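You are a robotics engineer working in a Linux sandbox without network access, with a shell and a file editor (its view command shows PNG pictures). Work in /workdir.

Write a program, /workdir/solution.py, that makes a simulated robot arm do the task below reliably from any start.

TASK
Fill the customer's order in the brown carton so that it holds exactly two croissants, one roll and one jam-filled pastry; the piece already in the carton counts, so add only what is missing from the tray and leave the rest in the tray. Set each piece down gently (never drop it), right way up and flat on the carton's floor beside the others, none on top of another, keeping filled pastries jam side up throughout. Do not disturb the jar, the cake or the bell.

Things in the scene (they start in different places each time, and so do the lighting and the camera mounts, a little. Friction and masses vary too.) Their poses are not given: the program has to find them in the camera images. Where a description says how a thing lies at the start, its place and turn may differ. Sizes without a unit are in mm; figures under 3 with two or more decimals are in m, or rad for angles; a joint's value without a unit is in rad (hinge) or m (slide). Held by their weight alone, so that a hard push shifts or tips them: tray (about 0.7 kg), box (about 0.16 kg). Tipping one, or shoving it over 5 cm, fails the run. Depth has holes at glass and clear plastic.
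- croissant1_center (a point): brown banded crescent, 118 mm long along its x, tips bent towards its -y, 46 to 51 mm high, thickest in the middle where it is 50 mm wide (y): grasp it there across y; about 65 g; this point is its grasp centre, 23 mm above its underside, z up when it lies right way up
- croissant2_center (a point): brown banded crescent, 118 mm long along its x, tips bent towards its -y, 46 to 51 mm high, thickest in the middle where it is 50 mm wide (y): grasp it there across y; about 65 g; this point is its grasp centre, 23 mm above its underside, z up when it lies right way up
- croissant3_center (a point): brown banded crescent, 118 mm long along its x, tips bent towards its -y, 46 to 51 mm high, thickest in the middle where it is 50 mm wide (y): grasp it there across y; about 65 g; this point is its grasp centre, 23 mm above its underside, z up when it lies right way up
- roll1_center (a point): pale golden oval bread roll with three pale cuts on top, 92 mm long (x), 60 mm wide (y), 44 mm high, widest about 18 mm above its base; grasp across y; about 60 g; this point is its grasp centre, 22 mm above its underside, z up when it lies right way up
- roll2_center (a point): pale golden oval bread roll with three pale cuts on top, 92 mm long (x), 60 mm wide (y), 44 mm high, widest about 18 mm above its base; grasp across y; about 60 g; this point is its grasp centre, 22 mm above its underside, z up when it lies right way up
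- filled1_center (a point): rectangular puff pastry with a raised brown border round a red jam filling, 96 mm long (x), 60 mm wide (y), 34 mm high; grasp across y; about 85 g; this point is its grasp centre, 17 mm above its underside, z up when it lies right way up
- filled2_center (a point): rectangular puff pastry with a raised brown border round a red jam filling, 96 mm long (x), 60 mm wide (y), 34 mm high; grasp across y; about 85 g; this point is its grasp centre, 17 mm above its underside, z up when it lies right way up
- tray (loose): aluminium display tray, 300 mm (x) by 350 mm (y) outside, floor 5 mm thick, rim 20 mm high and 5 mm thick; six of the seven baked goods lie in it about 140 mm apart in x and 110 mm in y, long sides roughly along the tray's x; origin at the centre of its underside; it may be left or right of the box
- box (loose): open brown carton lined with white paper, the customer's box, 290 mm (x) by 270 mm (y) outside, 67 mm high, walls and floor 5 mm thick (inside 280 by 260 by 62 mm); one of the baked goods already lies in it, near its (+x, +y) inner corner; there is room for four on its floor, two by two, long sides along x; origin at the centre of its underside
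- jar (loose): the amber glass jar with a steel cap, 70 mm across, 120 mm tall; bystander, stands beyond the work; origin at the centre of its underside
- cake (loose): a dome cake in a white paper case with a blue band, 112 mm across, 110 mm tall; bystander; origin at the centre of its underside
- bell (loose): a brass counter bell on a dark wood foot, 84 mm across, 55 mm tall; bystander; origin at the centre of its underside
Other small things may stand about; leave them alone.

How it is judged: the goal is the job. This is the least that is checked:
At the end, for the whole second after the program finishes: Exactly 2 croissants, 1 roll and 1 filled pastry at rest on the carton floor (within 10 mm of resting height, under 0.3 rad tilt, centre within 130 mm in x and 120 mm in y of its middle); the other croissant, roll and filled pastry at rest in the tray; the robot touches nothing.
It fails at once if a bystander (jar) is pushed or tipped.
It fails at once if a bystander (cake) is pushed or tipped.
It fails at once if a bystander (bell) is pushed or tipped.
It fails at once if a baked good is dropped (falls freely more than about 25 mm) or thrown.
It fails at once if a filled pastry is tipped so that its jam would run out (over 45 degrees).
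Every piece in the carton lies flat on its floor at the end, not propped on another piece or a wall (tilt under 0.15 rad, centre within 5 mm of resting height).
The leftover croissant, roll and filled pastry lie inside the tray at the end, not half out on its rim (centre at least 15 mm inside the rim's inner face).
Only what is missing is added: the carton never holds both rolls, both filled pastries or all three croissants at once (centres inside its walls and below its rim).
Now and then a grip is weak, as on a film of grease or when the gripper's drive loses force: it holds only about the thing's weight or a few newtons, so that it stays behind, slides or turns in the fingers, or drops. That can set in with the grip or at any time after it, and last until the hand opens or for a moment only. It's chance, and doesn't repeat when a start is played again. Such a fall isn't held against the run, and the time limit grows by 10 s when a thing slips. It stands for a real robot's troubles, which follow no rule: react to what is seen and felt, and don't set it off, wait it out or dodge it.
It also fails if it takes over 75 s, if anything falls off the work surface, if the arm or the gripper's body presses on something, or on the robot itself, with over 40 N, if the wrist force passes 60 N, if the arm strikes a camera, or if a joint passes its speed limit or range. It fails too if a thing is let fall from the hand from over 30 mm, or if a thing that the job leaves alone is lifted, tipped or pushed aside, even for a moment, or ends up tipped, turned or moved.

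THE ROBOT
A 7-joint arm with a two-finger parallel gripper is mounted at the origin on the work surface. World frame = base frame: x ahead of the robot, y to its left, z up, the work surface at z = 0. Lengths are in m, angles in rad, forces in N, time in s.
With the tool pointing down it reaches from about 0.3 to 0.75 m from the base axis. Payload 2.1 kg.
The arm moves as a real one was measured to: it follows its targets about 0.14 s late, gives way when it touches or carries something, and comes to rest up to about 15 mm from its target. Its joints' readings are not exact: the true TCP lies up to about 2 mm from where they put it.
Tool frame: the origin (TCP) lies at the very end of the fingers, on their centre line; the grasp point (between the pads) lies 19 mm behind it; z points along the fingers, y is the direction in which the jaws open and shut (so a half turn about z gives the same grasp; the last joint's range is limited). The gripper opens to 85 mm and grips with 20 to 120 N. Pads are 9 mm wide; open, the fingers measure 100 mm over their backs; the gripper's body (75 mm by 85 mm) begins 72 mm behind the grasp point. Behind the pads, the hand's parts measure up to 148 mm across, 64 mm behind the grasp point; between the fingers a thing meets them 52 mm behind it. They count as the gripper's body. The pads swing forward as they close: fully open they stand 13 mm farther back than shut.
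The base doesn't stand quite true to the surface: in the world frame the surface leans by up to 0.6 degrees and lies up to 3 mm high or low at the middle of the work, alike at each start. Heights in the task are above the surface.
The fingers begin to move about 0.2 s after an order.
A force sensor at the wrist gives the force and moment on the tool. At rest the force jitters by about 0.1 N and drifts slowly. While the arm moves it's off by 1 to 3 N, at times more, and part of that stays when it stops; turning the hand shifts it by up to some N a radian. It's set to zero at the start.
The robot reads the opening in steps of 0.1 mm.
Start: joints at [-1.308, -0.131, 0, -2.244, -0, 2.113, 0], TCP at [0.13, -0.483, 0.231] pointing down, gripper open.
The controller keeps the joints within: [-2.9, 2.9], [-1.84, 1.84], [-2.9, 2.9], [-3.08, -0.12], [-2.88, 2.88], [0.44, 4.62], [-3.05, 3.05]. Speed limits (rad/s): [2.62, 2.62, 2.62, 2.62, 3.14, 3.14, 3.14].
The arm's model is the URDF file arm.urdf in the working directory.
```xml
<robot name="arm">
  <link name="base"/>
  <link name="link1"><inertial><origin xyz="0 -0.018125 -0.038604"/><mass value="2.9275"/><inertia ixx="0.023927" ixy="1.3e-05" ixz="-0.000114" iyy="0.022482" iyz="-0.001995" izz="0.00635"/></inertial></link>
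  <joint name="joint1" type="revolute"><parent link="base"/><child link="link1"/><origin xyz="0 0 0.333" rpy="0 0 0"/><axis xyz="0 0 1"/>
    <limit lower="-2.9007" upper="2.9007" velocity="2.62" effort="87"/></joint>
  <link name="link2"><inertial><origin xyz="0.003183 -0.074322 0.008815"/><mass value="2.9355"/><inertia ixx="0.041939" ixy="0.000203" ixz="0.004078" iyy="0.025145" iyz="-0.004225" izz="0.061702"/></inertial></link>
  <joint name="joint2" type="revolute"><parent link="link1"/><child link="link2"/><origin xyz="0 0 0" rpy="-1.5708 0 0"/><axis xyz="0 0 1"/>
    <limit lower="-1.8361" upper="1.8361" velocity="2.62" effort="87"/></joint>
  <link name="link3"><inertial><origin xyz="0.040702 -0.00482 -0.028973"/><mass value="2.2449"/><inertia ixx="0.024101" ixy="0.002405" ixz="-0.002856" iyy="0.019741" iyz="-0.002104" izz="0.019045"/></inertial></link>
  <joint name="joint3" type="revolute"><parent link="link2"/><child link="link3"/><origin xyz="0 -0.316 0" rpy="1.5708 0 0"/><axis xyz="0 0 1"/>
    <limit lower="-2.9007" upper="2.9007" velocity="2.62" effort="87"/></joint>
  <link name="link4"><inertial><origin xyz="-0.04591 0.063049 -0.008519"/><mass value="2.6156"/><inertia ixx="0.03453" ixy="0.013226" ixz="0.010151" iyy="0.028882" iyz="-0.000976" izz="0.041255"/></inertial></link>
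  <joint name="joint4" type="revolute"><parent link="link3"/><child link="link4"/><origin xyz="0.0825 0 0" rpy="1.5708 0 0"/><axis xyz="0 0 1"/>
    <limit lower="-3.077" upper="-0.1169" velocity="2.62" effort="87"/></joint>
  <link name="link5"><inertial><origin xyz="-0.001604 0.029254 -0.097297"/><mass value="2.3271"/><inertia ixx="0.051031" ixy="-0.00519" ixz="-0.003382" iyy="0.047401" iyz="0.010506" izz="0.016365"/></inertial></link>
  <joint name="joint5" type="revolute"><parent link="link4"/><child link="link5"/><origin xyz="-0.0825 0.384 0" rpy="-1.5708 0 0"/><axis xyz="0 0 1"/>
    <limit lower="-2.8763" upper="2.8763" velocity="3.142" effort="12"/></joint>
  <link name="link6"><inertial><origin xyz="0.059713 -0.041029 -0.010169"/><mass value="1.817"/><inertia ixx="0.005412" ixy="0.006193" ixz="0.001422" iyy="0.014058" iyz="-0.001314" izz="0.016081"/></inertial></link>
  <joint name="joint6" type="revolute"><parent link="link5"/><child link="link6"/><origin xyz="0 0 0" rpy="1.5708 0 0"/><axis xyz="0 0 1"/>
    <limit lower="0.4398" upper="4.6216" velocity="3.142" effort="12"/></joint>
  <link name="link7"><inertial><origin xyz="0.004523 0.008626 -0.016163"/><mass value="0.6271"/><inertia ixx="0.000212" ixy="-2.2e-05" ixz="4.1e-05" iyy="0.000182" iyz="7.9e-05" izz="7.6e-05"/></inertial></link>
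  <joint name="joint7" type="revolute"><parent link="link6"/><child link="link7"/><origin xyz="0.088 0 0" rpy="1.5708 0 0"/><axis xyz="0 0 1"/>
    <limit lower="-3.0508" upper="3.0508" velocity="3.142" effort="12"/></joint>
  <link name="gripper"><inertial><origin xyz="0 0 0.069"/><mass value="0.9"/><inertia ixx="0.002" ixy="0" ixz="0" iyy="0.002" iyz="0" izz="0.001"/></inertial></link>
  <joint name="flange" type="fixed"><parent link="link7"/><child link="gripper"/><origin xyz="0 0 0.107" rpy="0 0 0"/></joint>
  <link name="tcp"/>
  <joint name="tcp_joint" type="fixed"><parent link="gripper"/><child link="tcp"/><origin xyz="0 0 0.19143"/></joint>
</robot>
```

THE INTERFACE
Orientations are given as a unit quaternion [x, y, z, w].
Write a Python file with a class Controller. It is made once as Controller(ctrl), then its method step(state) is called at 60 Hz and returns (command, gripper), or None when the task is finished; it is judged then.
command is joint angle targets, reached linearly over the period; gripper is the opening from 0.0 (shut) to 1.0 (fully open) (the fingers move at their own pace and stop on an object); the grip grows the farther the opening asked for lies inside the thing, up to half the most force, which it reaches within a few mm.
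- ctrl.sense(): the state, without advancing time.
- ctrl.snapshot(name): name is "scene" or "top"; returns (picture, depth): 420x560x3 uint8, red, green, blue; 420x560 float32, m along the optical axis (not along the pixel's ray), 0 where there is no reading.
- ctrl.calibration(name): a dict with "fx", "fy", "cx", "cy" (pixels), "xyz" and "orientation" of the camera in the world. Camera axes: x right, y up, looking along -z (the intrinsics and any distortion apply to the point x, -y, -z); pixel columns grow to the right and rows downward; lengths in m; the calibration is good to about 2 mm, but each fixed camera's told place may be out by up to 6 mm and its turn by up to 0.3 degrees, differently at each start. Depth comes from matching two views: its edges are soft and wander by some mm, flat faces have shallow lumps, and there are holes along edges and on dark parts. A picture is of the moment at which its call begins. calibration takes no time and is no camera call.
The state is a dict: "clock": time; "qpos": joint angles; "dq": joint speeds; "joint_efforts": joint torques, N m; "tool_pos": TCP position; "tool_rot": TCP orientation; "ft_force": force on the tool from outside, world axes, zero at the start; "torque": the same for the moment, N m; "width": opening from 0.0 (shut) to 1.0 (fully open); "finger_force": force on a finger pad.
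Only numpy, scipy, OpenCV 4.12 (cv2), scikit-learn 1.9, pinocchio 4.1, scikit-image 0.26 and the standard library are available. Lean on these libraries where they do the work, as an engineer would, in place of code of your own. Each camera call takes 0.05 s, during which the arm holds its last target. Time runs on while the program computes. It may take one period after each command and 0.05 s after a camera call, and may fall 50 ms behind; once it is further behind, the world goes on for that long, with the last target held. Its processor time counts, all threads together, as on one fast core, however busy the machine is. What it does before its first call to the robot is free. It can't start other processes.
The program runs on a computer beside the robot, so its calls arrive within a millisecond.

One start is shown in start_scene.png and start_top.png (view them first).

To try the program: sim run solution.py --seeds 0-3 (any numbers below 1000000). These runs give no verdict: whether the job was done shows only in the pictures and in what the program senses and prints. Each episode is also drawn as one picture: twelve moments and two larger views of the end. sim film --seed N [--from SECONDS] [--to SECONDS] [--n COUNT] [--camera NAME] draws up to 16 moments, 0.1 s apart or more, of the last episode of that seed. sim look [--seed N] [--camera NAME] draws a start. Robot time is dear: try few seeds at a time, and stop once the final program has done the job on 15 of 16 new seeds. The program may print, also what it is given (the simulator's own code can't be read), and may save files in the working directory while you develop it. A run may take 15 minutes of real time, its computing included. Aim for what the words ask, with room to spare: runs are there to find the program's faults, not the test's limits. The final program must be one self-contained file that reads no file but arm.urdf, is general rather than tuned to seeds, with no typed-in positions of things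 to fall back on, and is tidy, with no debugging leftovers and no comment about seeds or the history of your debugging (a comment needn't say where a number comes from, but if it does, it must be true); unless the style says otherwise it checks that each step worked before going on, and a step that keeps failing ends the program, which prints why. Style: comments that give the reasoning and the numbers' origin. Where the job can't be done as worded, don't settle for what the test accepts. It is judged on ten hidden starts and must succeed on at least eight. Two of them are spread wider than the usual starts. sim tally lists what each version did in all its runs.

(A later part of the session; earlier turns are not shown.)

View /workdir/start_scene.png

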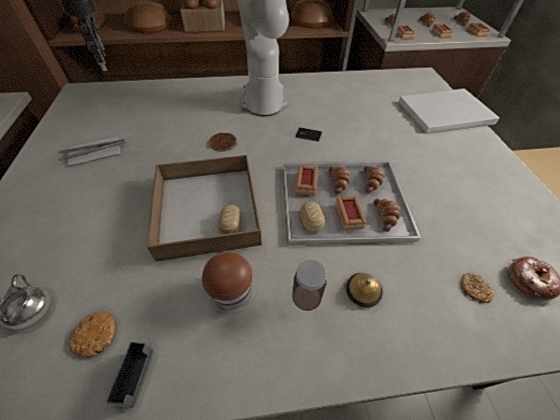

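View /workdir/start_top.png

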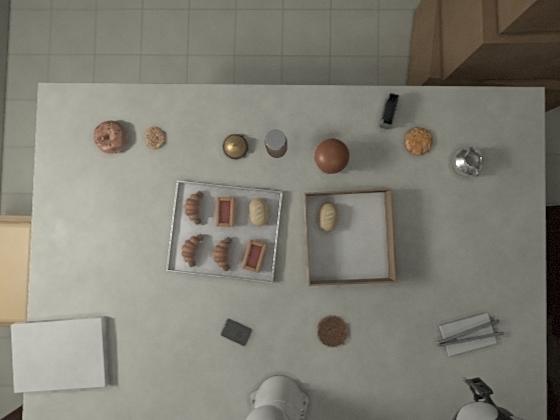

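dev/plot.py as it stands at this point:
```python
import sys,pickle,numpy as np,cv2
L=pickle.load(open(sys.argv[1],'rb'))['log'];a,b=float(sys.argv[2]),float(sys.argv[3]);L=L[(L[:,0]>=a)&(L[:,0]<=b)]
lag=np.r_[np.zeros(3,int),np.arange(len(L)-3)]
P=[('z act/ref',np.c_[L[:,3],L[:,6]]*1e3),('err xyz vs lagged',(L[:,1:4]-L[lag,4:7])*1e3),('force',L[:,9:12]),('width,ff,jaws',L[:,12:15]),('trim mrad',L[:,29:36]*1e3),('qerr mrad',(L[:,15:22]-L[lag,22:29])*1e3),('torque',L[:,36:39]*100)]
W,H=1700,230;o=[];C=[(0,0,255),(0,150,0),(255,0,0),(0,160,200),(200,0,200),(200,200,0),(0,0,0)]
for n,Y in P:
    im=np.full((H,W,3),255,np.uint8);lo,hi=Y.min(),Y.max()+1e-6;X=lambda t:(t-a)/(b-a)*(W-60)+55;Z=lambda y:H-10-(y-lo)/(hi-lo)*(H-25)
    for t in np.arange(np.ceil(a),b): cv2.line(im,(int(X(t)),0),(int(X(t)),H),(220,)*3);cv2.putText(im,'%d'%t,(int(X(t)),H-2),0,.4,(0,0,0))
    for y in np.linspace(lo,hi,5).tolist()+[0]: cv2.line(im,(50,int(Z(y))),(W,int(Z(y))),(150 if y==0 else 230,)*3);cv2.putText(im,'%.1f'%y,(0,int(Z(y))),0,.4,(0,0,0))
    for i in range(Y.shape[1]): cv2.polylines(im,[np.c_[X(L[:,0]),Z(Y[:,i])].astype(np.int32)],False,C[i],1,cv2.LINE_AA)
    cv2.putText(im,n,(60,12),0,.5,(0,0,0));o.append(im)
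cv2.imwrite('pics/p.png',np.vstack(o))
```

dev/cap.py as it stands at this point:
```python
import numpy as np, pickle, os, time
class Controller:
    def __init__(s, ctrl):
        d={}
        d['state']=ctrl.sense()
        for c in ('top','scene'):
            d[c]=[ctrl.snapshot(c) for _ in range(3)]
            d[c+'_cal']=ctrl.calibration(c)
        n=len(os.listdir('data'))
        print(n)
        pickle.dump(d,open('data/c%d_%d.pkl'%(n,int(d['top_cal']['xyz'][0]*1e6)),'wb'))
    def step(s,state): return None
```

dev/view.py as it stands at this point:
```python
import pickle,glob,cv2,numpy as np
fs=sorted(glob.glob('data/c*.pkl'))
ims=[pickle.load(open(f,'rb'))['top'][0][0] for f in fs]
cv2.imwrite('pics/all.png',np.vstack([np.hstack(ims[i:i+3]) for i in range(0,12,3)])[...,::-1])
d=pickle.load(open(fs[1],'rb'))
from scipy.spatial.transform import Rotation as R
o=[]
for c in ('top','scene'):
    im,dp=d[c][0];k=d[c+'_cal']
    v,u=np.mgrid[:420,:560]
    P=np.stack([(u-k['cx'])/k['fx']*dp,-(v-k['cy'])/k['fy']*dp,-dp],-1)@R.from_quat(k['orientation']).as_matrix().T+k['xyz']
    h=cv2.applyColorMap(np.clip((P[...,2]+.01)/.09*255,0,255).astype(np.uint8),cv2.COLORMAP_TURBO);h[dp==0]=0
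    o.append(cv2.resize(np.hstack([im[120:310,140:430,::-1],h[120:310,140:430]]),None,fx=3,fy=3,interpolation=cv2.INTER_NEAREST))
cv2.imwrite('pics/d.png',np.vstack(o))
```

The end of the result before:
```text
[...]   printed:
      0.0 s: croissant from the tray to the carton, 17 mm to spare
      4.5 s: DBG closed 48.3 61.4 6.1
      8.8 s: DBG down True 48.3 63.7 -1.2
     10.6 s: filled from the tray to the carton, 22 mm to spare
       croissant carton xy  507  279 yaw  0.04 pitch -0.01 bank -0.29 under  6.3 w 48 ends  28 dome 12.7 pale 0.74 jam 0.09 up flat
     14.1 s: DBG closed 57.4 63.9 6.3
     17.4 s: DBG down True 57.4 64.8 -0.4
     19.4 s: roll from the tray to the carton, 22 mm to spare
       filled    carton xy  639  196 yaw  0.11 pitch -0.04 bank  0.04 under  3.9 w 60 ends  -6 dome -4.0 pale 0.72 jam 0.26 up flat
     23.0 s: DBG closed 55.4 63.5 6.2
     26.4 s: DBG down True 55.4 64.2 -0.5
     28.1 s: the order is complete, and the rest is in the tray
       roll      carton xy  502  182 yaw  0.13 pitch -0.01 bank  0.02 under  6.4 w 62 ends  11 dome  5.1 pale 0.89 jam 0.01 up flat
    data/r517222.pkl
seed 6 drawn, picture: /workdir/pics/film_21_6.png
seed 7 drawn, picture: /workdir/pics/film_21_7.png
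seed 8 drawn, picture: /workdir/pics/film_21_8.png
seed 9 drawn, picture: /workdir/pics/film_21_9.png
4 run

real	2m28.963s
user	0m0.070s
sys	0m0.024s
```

```bash
cd /workdir; python dev/plot.py data/r544087.pkl 0 18; python -c "
import pickle,numpy as np
np.set_printoptions(precision=2,suppress=True,linewidth=150)
L=pickle.load(open('data/r544087.pkl','rb'))['log'];k=(L[:,0]>4.1)&(L[:,0]<6.4);print((L[k][::3][:,[0,3,11,12,13,14]]*[1,1e3,1,1,1,1]))"
```

View /workdir/pics/p.png

View /workdir/pics/film_21_6.png

```text
[[ 4.11  8.15  0.02 67.74  0.   56.5 ]
 [ 4.16  8.15 -0.13 65.24  0.   54.  ]
 [ 4.21  8.12  0.38 62.75  0.18 51.5 ]
 [ 4.26  8.15 -0.07 60.25  0.   49.  ]
 [ 4.31  8.13  2.11 57.75  1.67 47.33]
 [ 4.36  8.67  4.32 55.94 49.08 47.33]
 [ 4.41  8.93  1.09 55.37 63.44 47.33]
 [ 4.46  8.9   1.19 55.37 63.57 47.33]
 [ 4.51  8.91  3.05 55.37 63.73 47.33]
 [ 4.56  8.92  1.98 55.37 63.63 47.33]
 [ 4.61  8.78 -0.32 57.07 17.36 47.33]
 [ 4.66  8.49 -1.04 57.41  8.02 47.33]
 [ 4.71  8.53 -0.2  57.41  8.02 47.33]
 [ 4.76  8.43 -0.4  57.41  8.02 47.33]
 [ 4.81  9.2  -2.61 57.41  7.79 47.33]
 [ 4.86 11.87  0.43 57.41  7.6  47.33]
 [ 4.91 13.4   0.85 57.41  7.56 47.33]
 [ 4.96 13.38 -1.   57.41  7.56 47.33]
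 [ 5.01 13.4  -0.52 57.41  7.56 47.33]
 [ 5.06 13.42 -0.35 57.41  7.56 47.33]
 [ 5.11 13.42 -0.67 57.41  7.56 47.33]
 [ 5.16 13.42 -0.56 57.41  7.56 47.33]
 [ 5.21 13.42 -0.56 57.41  7.56 47.33]
 [ 5.26 13.41 -0.64 57.41  7.56 47.33]
 [ 5.31 13.41 -0.41 57.41  7.56 47.33]
 [ 5.36 13.19 -0.46 57.41  7.56 47.33]
 [ 5.41 12.6  -0.18 57.41  7.56 47.33]
 [ 5.46 11.59  0.15 57.41  7.56 47.33]
 [ 5.51 10.26  0.42 57.41  7.56 47.33]
 [ 5.56  8.68 -0.06 57.41  7.56 47.33]
 [ 5.61  7.24  1.   57.41  7.65 47.33]
 [ 5.66  6.18  1.01 57.41  7.61 47.33]
 [ 5.71  5.39  0.88 57.53  7.59 47.33]
 [ 5.76  4.79  1.14 57.53  7.59 47.33]
 [ 5.81  4.24  1.07 57.53  7.58 47.33]
 [ 5.86  3.75  0.76 57.53  7.59 47.33]
 [ 5.91  3.28  0.84 57.53  7.59 47.33]
 [ 5.96  2.95  0.77 57.53  7.59 47.33]
 [ 6.01  2.75  0.56 57.53  7.58 47.33]
 [ 6.06  2.72  0.67 57.53  7.57 85.  ]
 [ 6.11  2.7   0.73 57.53  7.57 85.  ]
 [ 6.16  2.72  0.69 57.53  7.57 85.  ]
 [ 6.21  2.71  0.7  57.53  7.57 85.  ]
 [ 6.26  2.66  0.34 61.04  0.   85.  ]
 [ 6.31  2.45  0.2  68.42  0.   85.  ]
 [ 6.36  2.2   0.12 75.8   0.   85.  ]]
```

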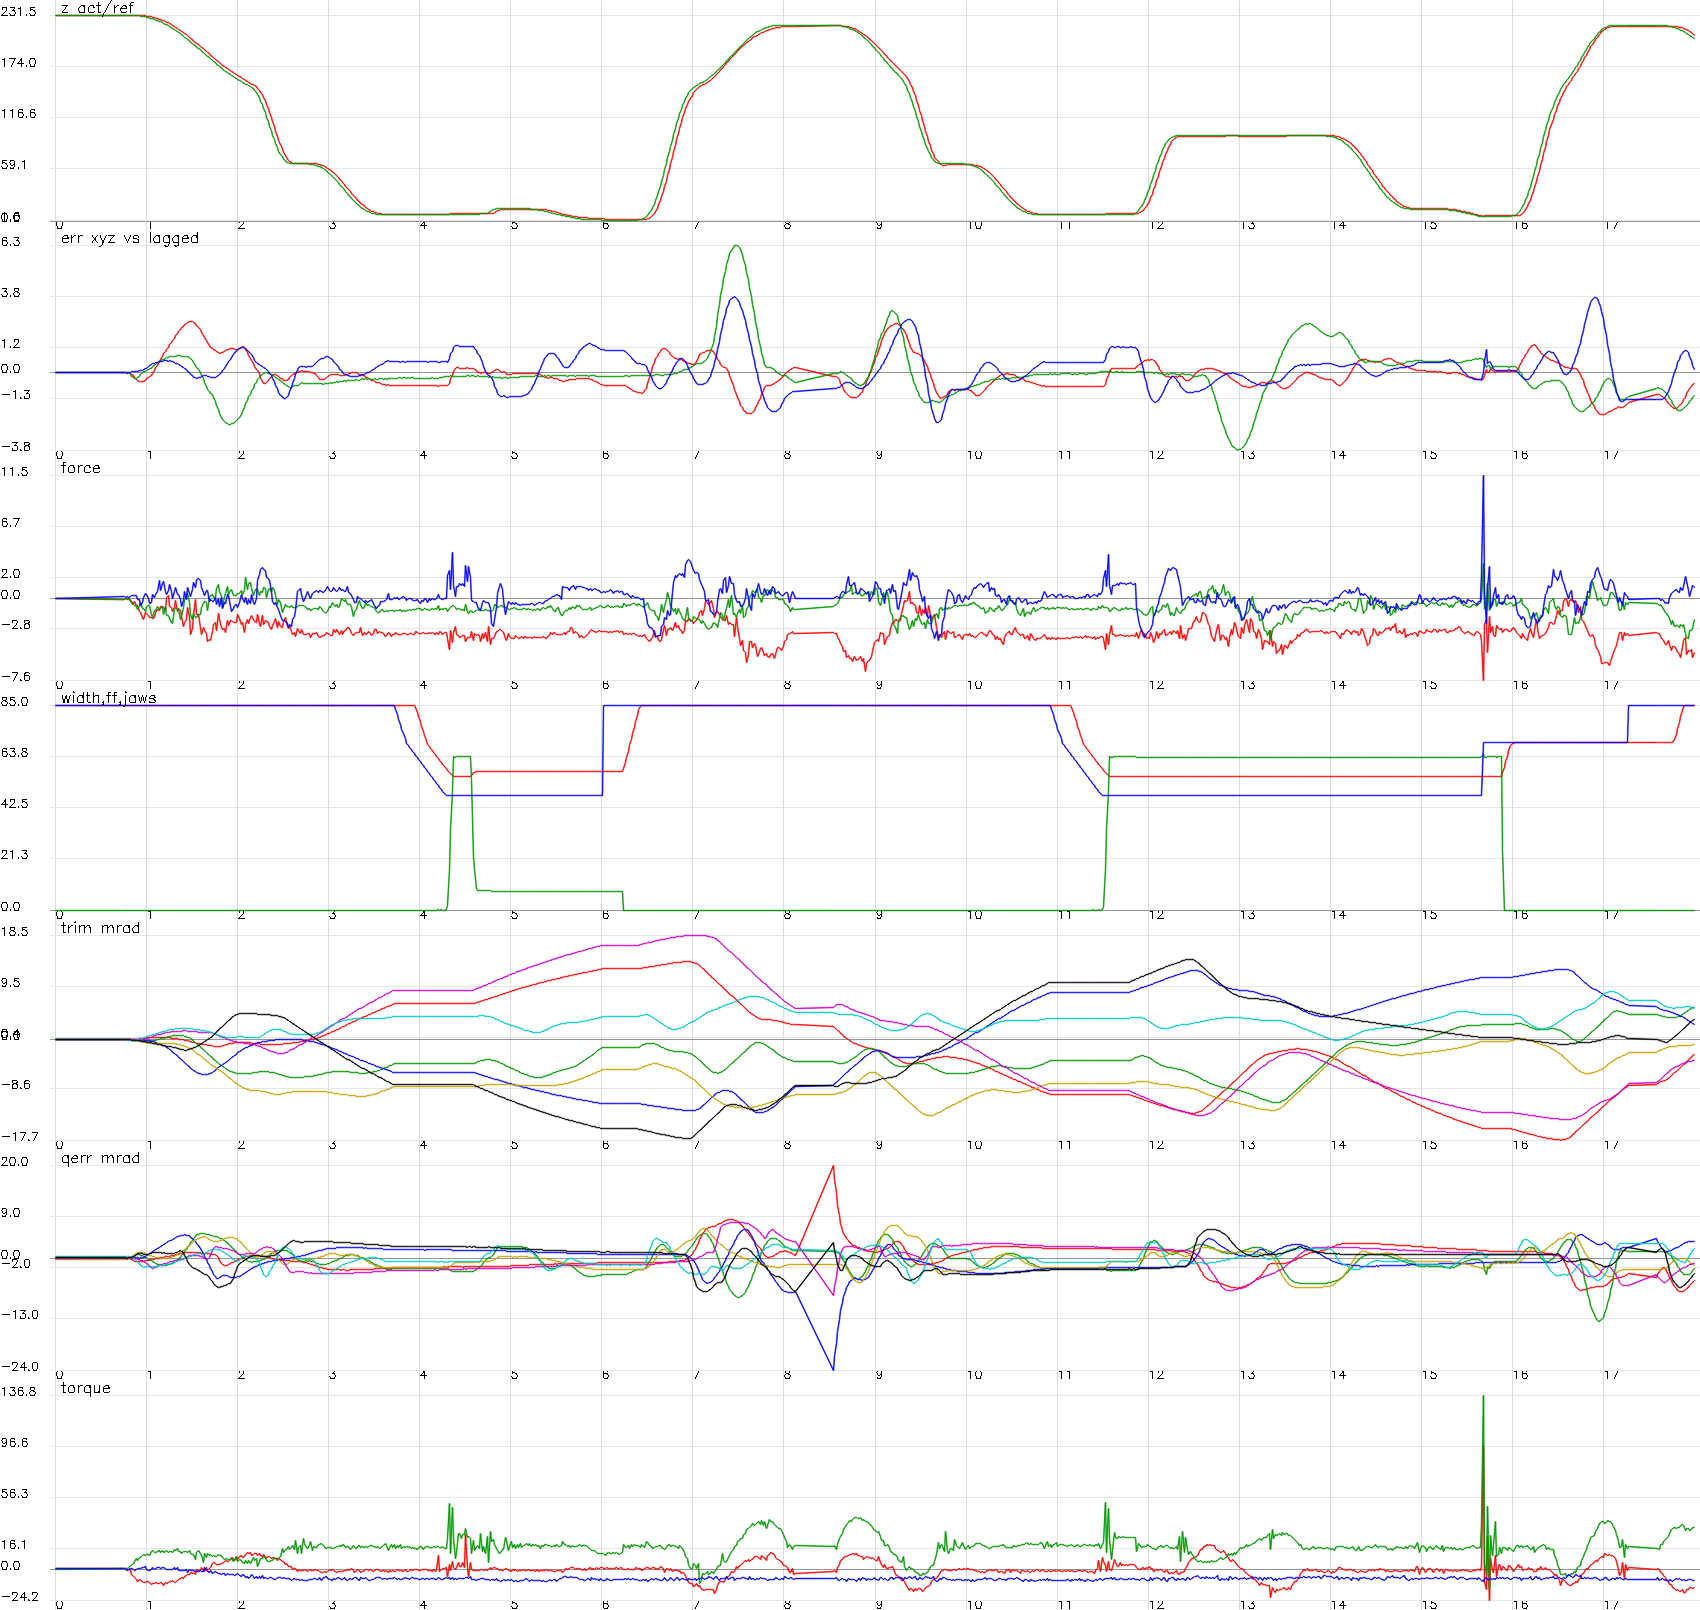

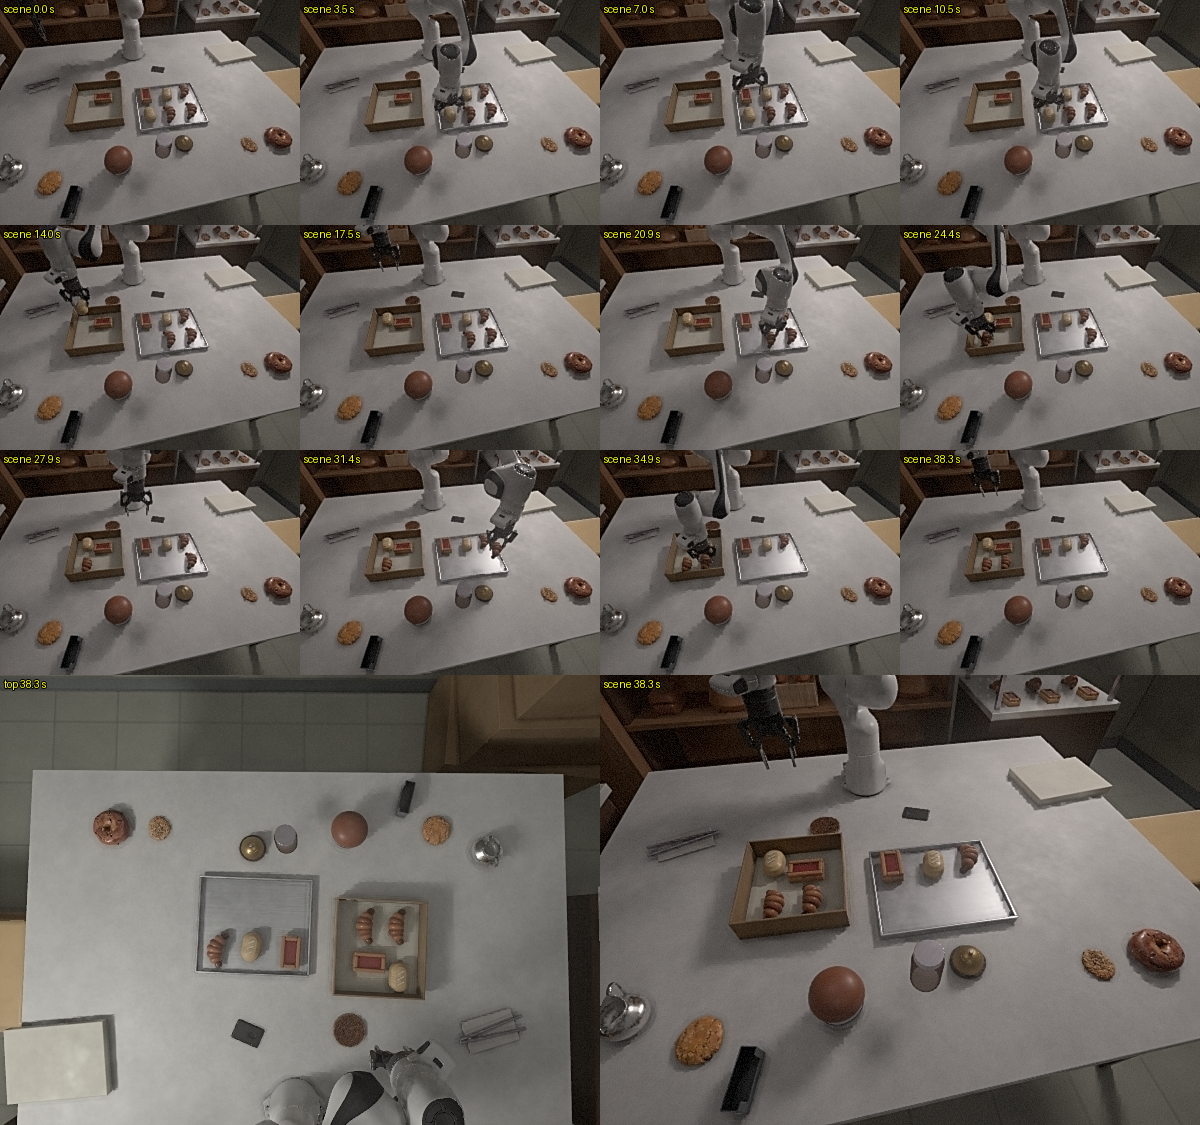

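```bash
cd /workdir; time sim look --seed 100 --camera top; seq 101 147 | xargs -P 4 -I{} sim look --seed {} --camera top >/dev/null; ls pics | head -70 | tr '\n' ' '
```

```text
picture: /workdir/pics/look_1.png
all.png d.png film_13_0.png film_21_6.png film_21_7.png film_21_8.png film_21_9.png look_1.png look_10.png look_11.png look_12.png look_13.png look_14.png look_15.png look_16.png look_17.png look_18.png look_19.png look_2.png look_20.png look_21.png look_22.png look_23.png look_24.png look_25.png look_26.png look_27.png look_28.png look_29.png look_3.png look_30.png look_31.png look_32.png look_33.png look_34.png look_35.png look_36.png look_37.png look_38.png look_39.png look_4.png look_40.png look_41.png look_42.png look_43.png look_44.png look_45.png look_46.png look_47.png look_48.png look_5.png look_6.png look_7.png look_8.png look_9.png p.png 

real	0m5.978s
user	0m0.064s
sys	0m0.018s
```

```bash
cd /workdir; python -c "
import cv2,numpy as np
I=[cv2.imread('pics/look_%d.png'%i) for i in range(1,49)];print(I[0].shape)
I=[cv2.resize(x,(560,420))[110:330,120:440].copy() for x in I]
for i,x in enumerate(I): cv2.putText(x,str(i+1),(2,14),0,.5,(0,0,255))
cv2.imwrite('pics/all.png',np.vstack([np.hstack(I[i:i+6]) for i in range(0,48,6)]))"
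```

View /workdir/pics/all.png

```text
(420, 560, 3)
```

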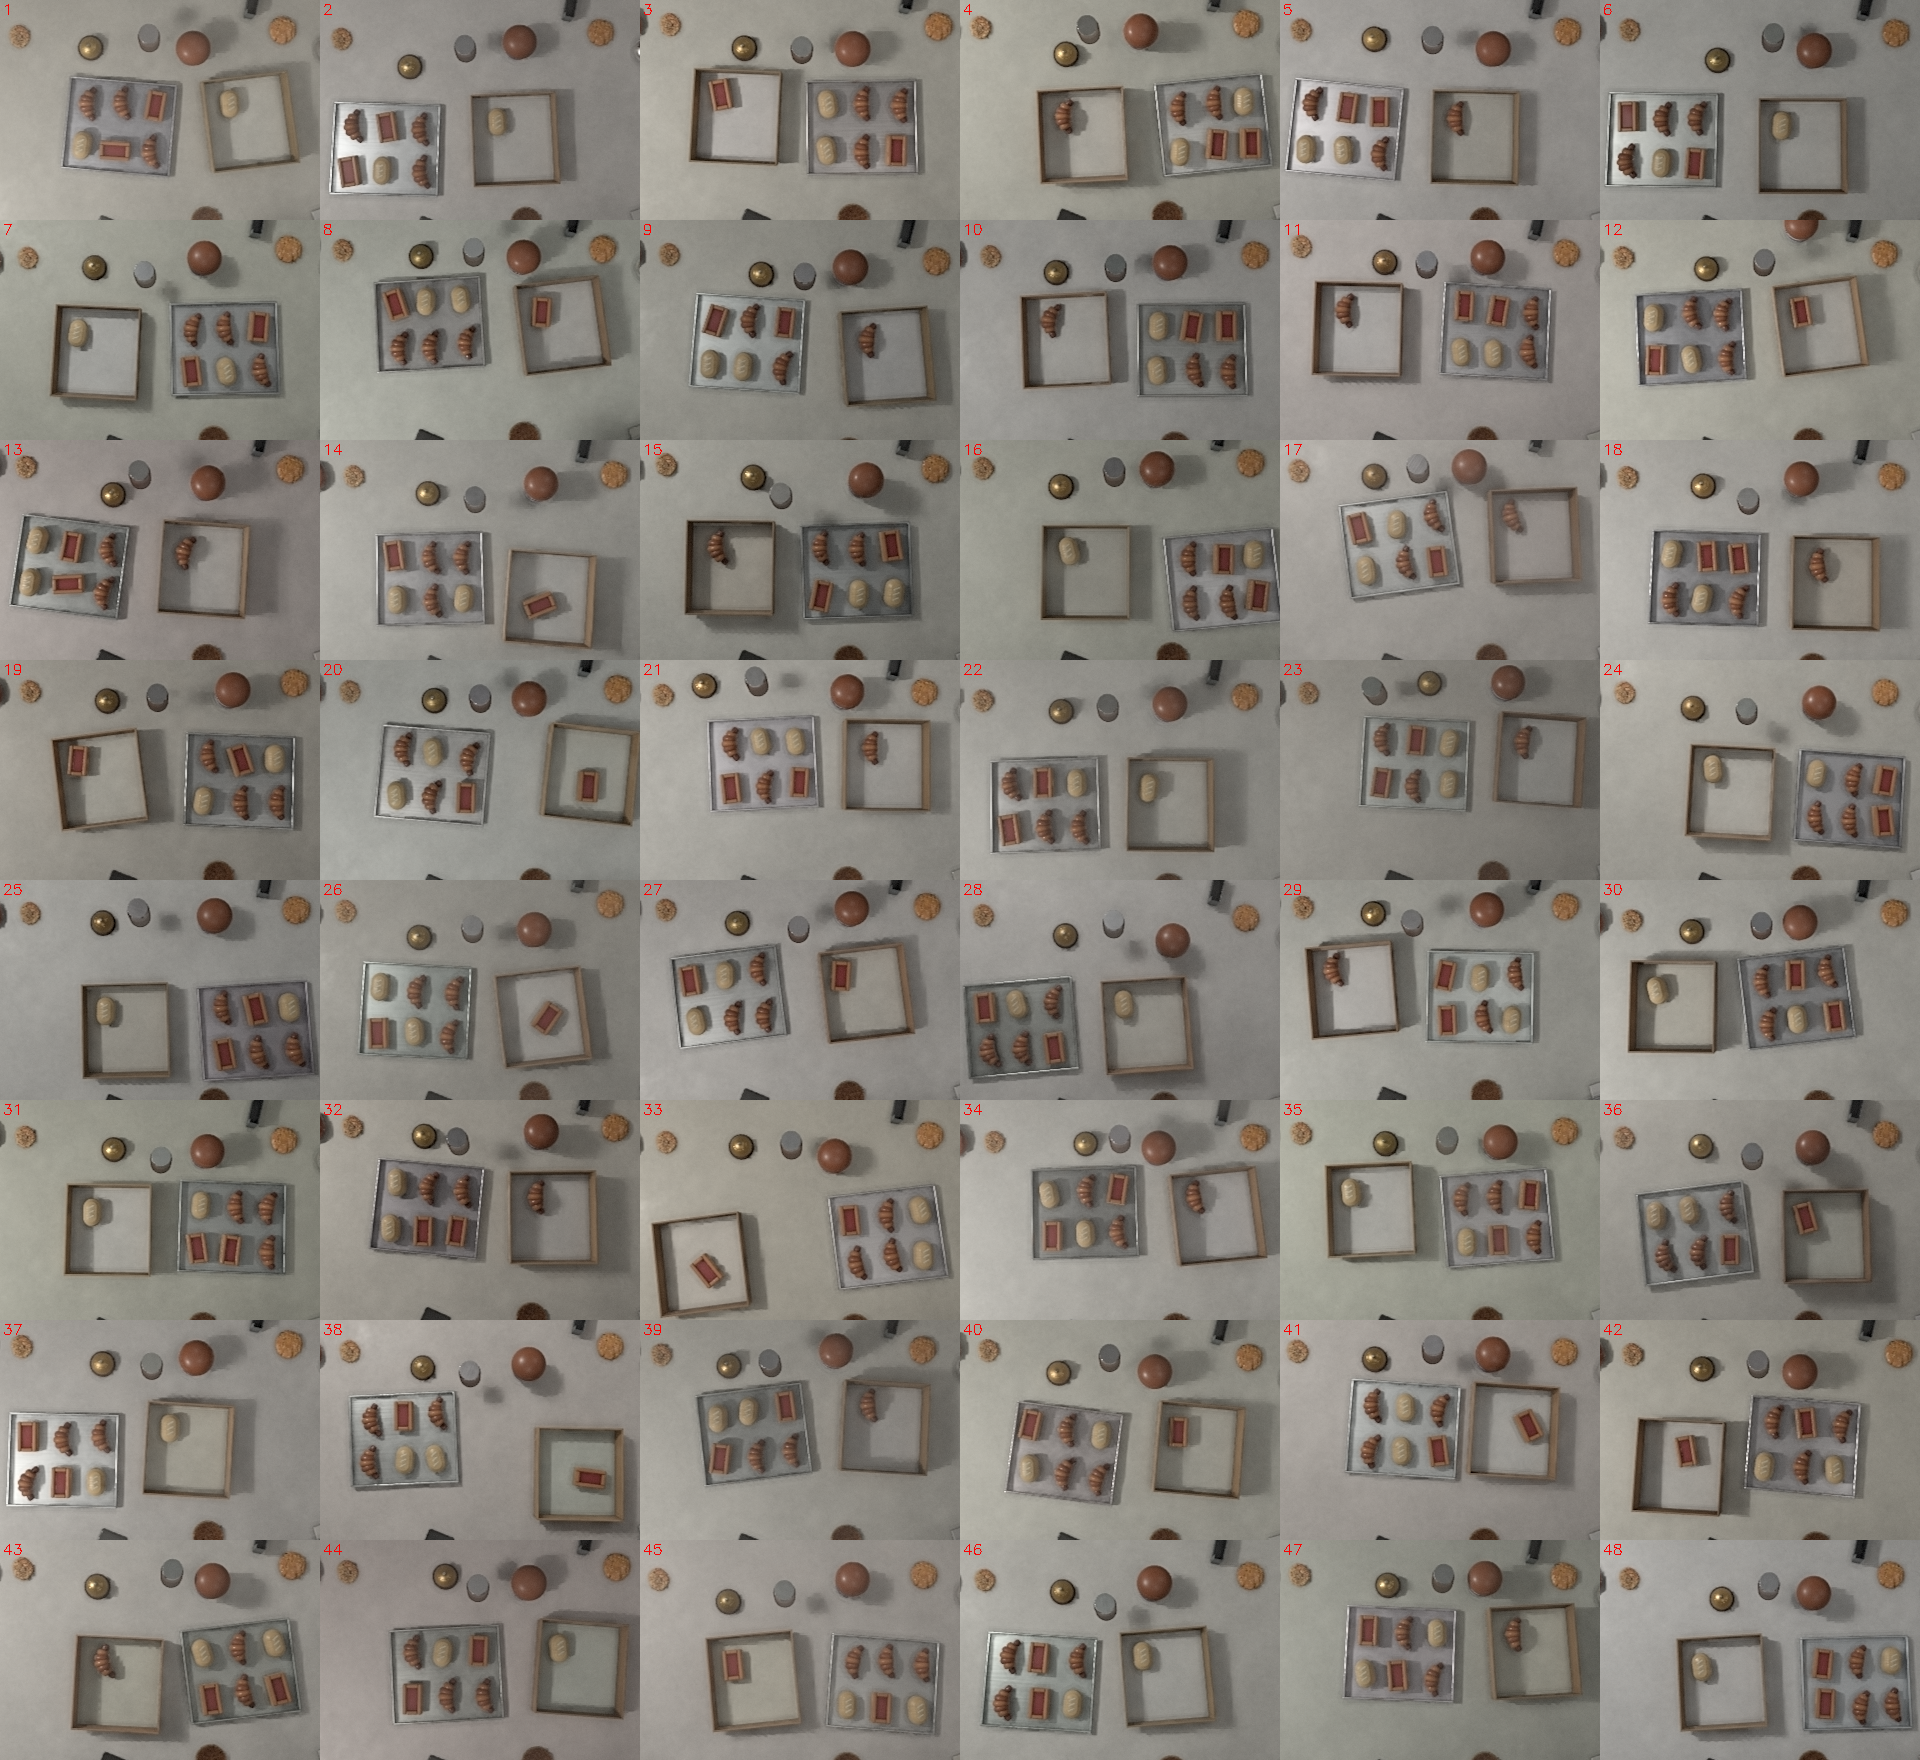

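```bash
cd /workdir; sed -i 's/range(3)/range(4)/; s/c%d_%d/d%d_%d/; s/^        print.*/        print(int(d["top_cal"]["xyz"][0]*1e6))/' dev/cap.py; sim run dev/cap.py --seeds 100-147 | grep -v 'peaks\|printed' | sed 's/: ran.*//' | paste - - > data/seeds.txt; cat data/seeds.txt | tr '\n' ';'
cat solution.py - > dev/hand.py <<'E'
import pickle
def run(self):
    arm=self.arm;o=[]
    self.scene.survey()
    yield from arm.move([.45,-.1,.3,0,0],[.74,-.05,.27,0,0],overlap=.5)
    for w,yaw in ((.085,0),(.066,0),(.048,0),(.066,1.57)):
        arm.jaws=w
        yield from arm.move([.74,-.05,.27,yaw,0]);yield from arm.hold(.6)
        o.append((arm.state,[self.scene.ctrl.snapshot('scene') for _ in range(2)],self.scene.ctrl.calibration('scene')))
    pickle.dump(o,open('data/hand.pk','wb'))
Controller.run=run
E
sim run dev/hand.py --seeds 0
python - <<'E'
import pickle,cv2,numpy as np
from scipy.spatial.transform import Rotation as R
o=[]
for st,sh,k in pickle.load(open('data/hand.pk','rb')):
    im=np.mean([s[0] for s in sh],0).astype(np.float32)
    z,y=np.mgrid[210:-20:-.25,-95:95:.25]/1e3
    P=(st['tool_pos']+np.stack([0*y,y,z],-1)-k['xyz'])@R.from_quat(k['orientation']).as_matrix()
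    w=cv2.remap(im,(k['cx']+k['fx']*P[...,0]/-P[...,2]).astype('f'),(k['cy']-k['fy']*P[...,1]/-P[...,2]).astype('f'),cv2.INTER_CUBIC)
    w=((w.clip(0,255)/255)**.6*255).astype(np.uint8)[...,::-1].copy()
    for h in range(0,210,20): cv2.line(w,(0,(210-h)*4),(760,(210-h)*4),(0,0,255));cv2.putText(w,str(h),(0,(210-h)*4),0,.6,(0,0,255))
    for h in range(-80,90,20): cv2.line(w,((95+h)*4,0),((95+h)*4,920),(255,0,0));cv2.putText(w,str(h),((95+h)*4,910),0,.6,(255,0,0))
    o.append(w)
cv2.imwrite('pics/d.png',np.vstack([np.hstack(o[:2]),np.hstack(o[2:])]))
E
```

View /workdir/pics/d.png

```text
seed 100	    534021;seed 101	    522141;seed 102	    516593;seed 103	    527670;seed 104	    540662;seed 105	    513110;seed 106	    514262;seed 107	    510263;seed 108	    534983;seed 109	    522164;seed 110	    520966;seed 111	    545498;seed 112	    511293;seed 113	    518185;seed 114	    543969;seed 115	    508626;seed 116	    545949;seed 117	    532904;seed 118	    522122;seed 119	    543909;seed 120	    529234;seed 121	    519049;seed 122	    511213;seed 123	    523665;seed 124	    549086;seed 125	    518210;seed 126	    523620;seed 127	    526907;seed 128	    545503;seed 129	    544073;seed 130	    518749;seed 131	    510872;seed 132	    517259;seed 133	    524900;seed 134	    529454;seed 135	    508591;seed 136	    548063;seed 137	    511649;seed 138	    521515;seed 139	    544249;seed 140	    539080;seed 141	    533500;seed 142	    548588;seed 143	    547404;seed 144	    544361;seed 145	    512788;seed 146	    511353;seed 147	    529725;48 run	;seed 0: ran (9.3 s, 0.58 s of it while the program computed)
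  peaks (forces smoothed over 0.04 s; joint_speed as a share of its limit): {'wrist_N': 12.52, 'joint_speed': 0.72}
seed 0 drawn, picture: /workdir/pics/film_70_0.png
1 run
```

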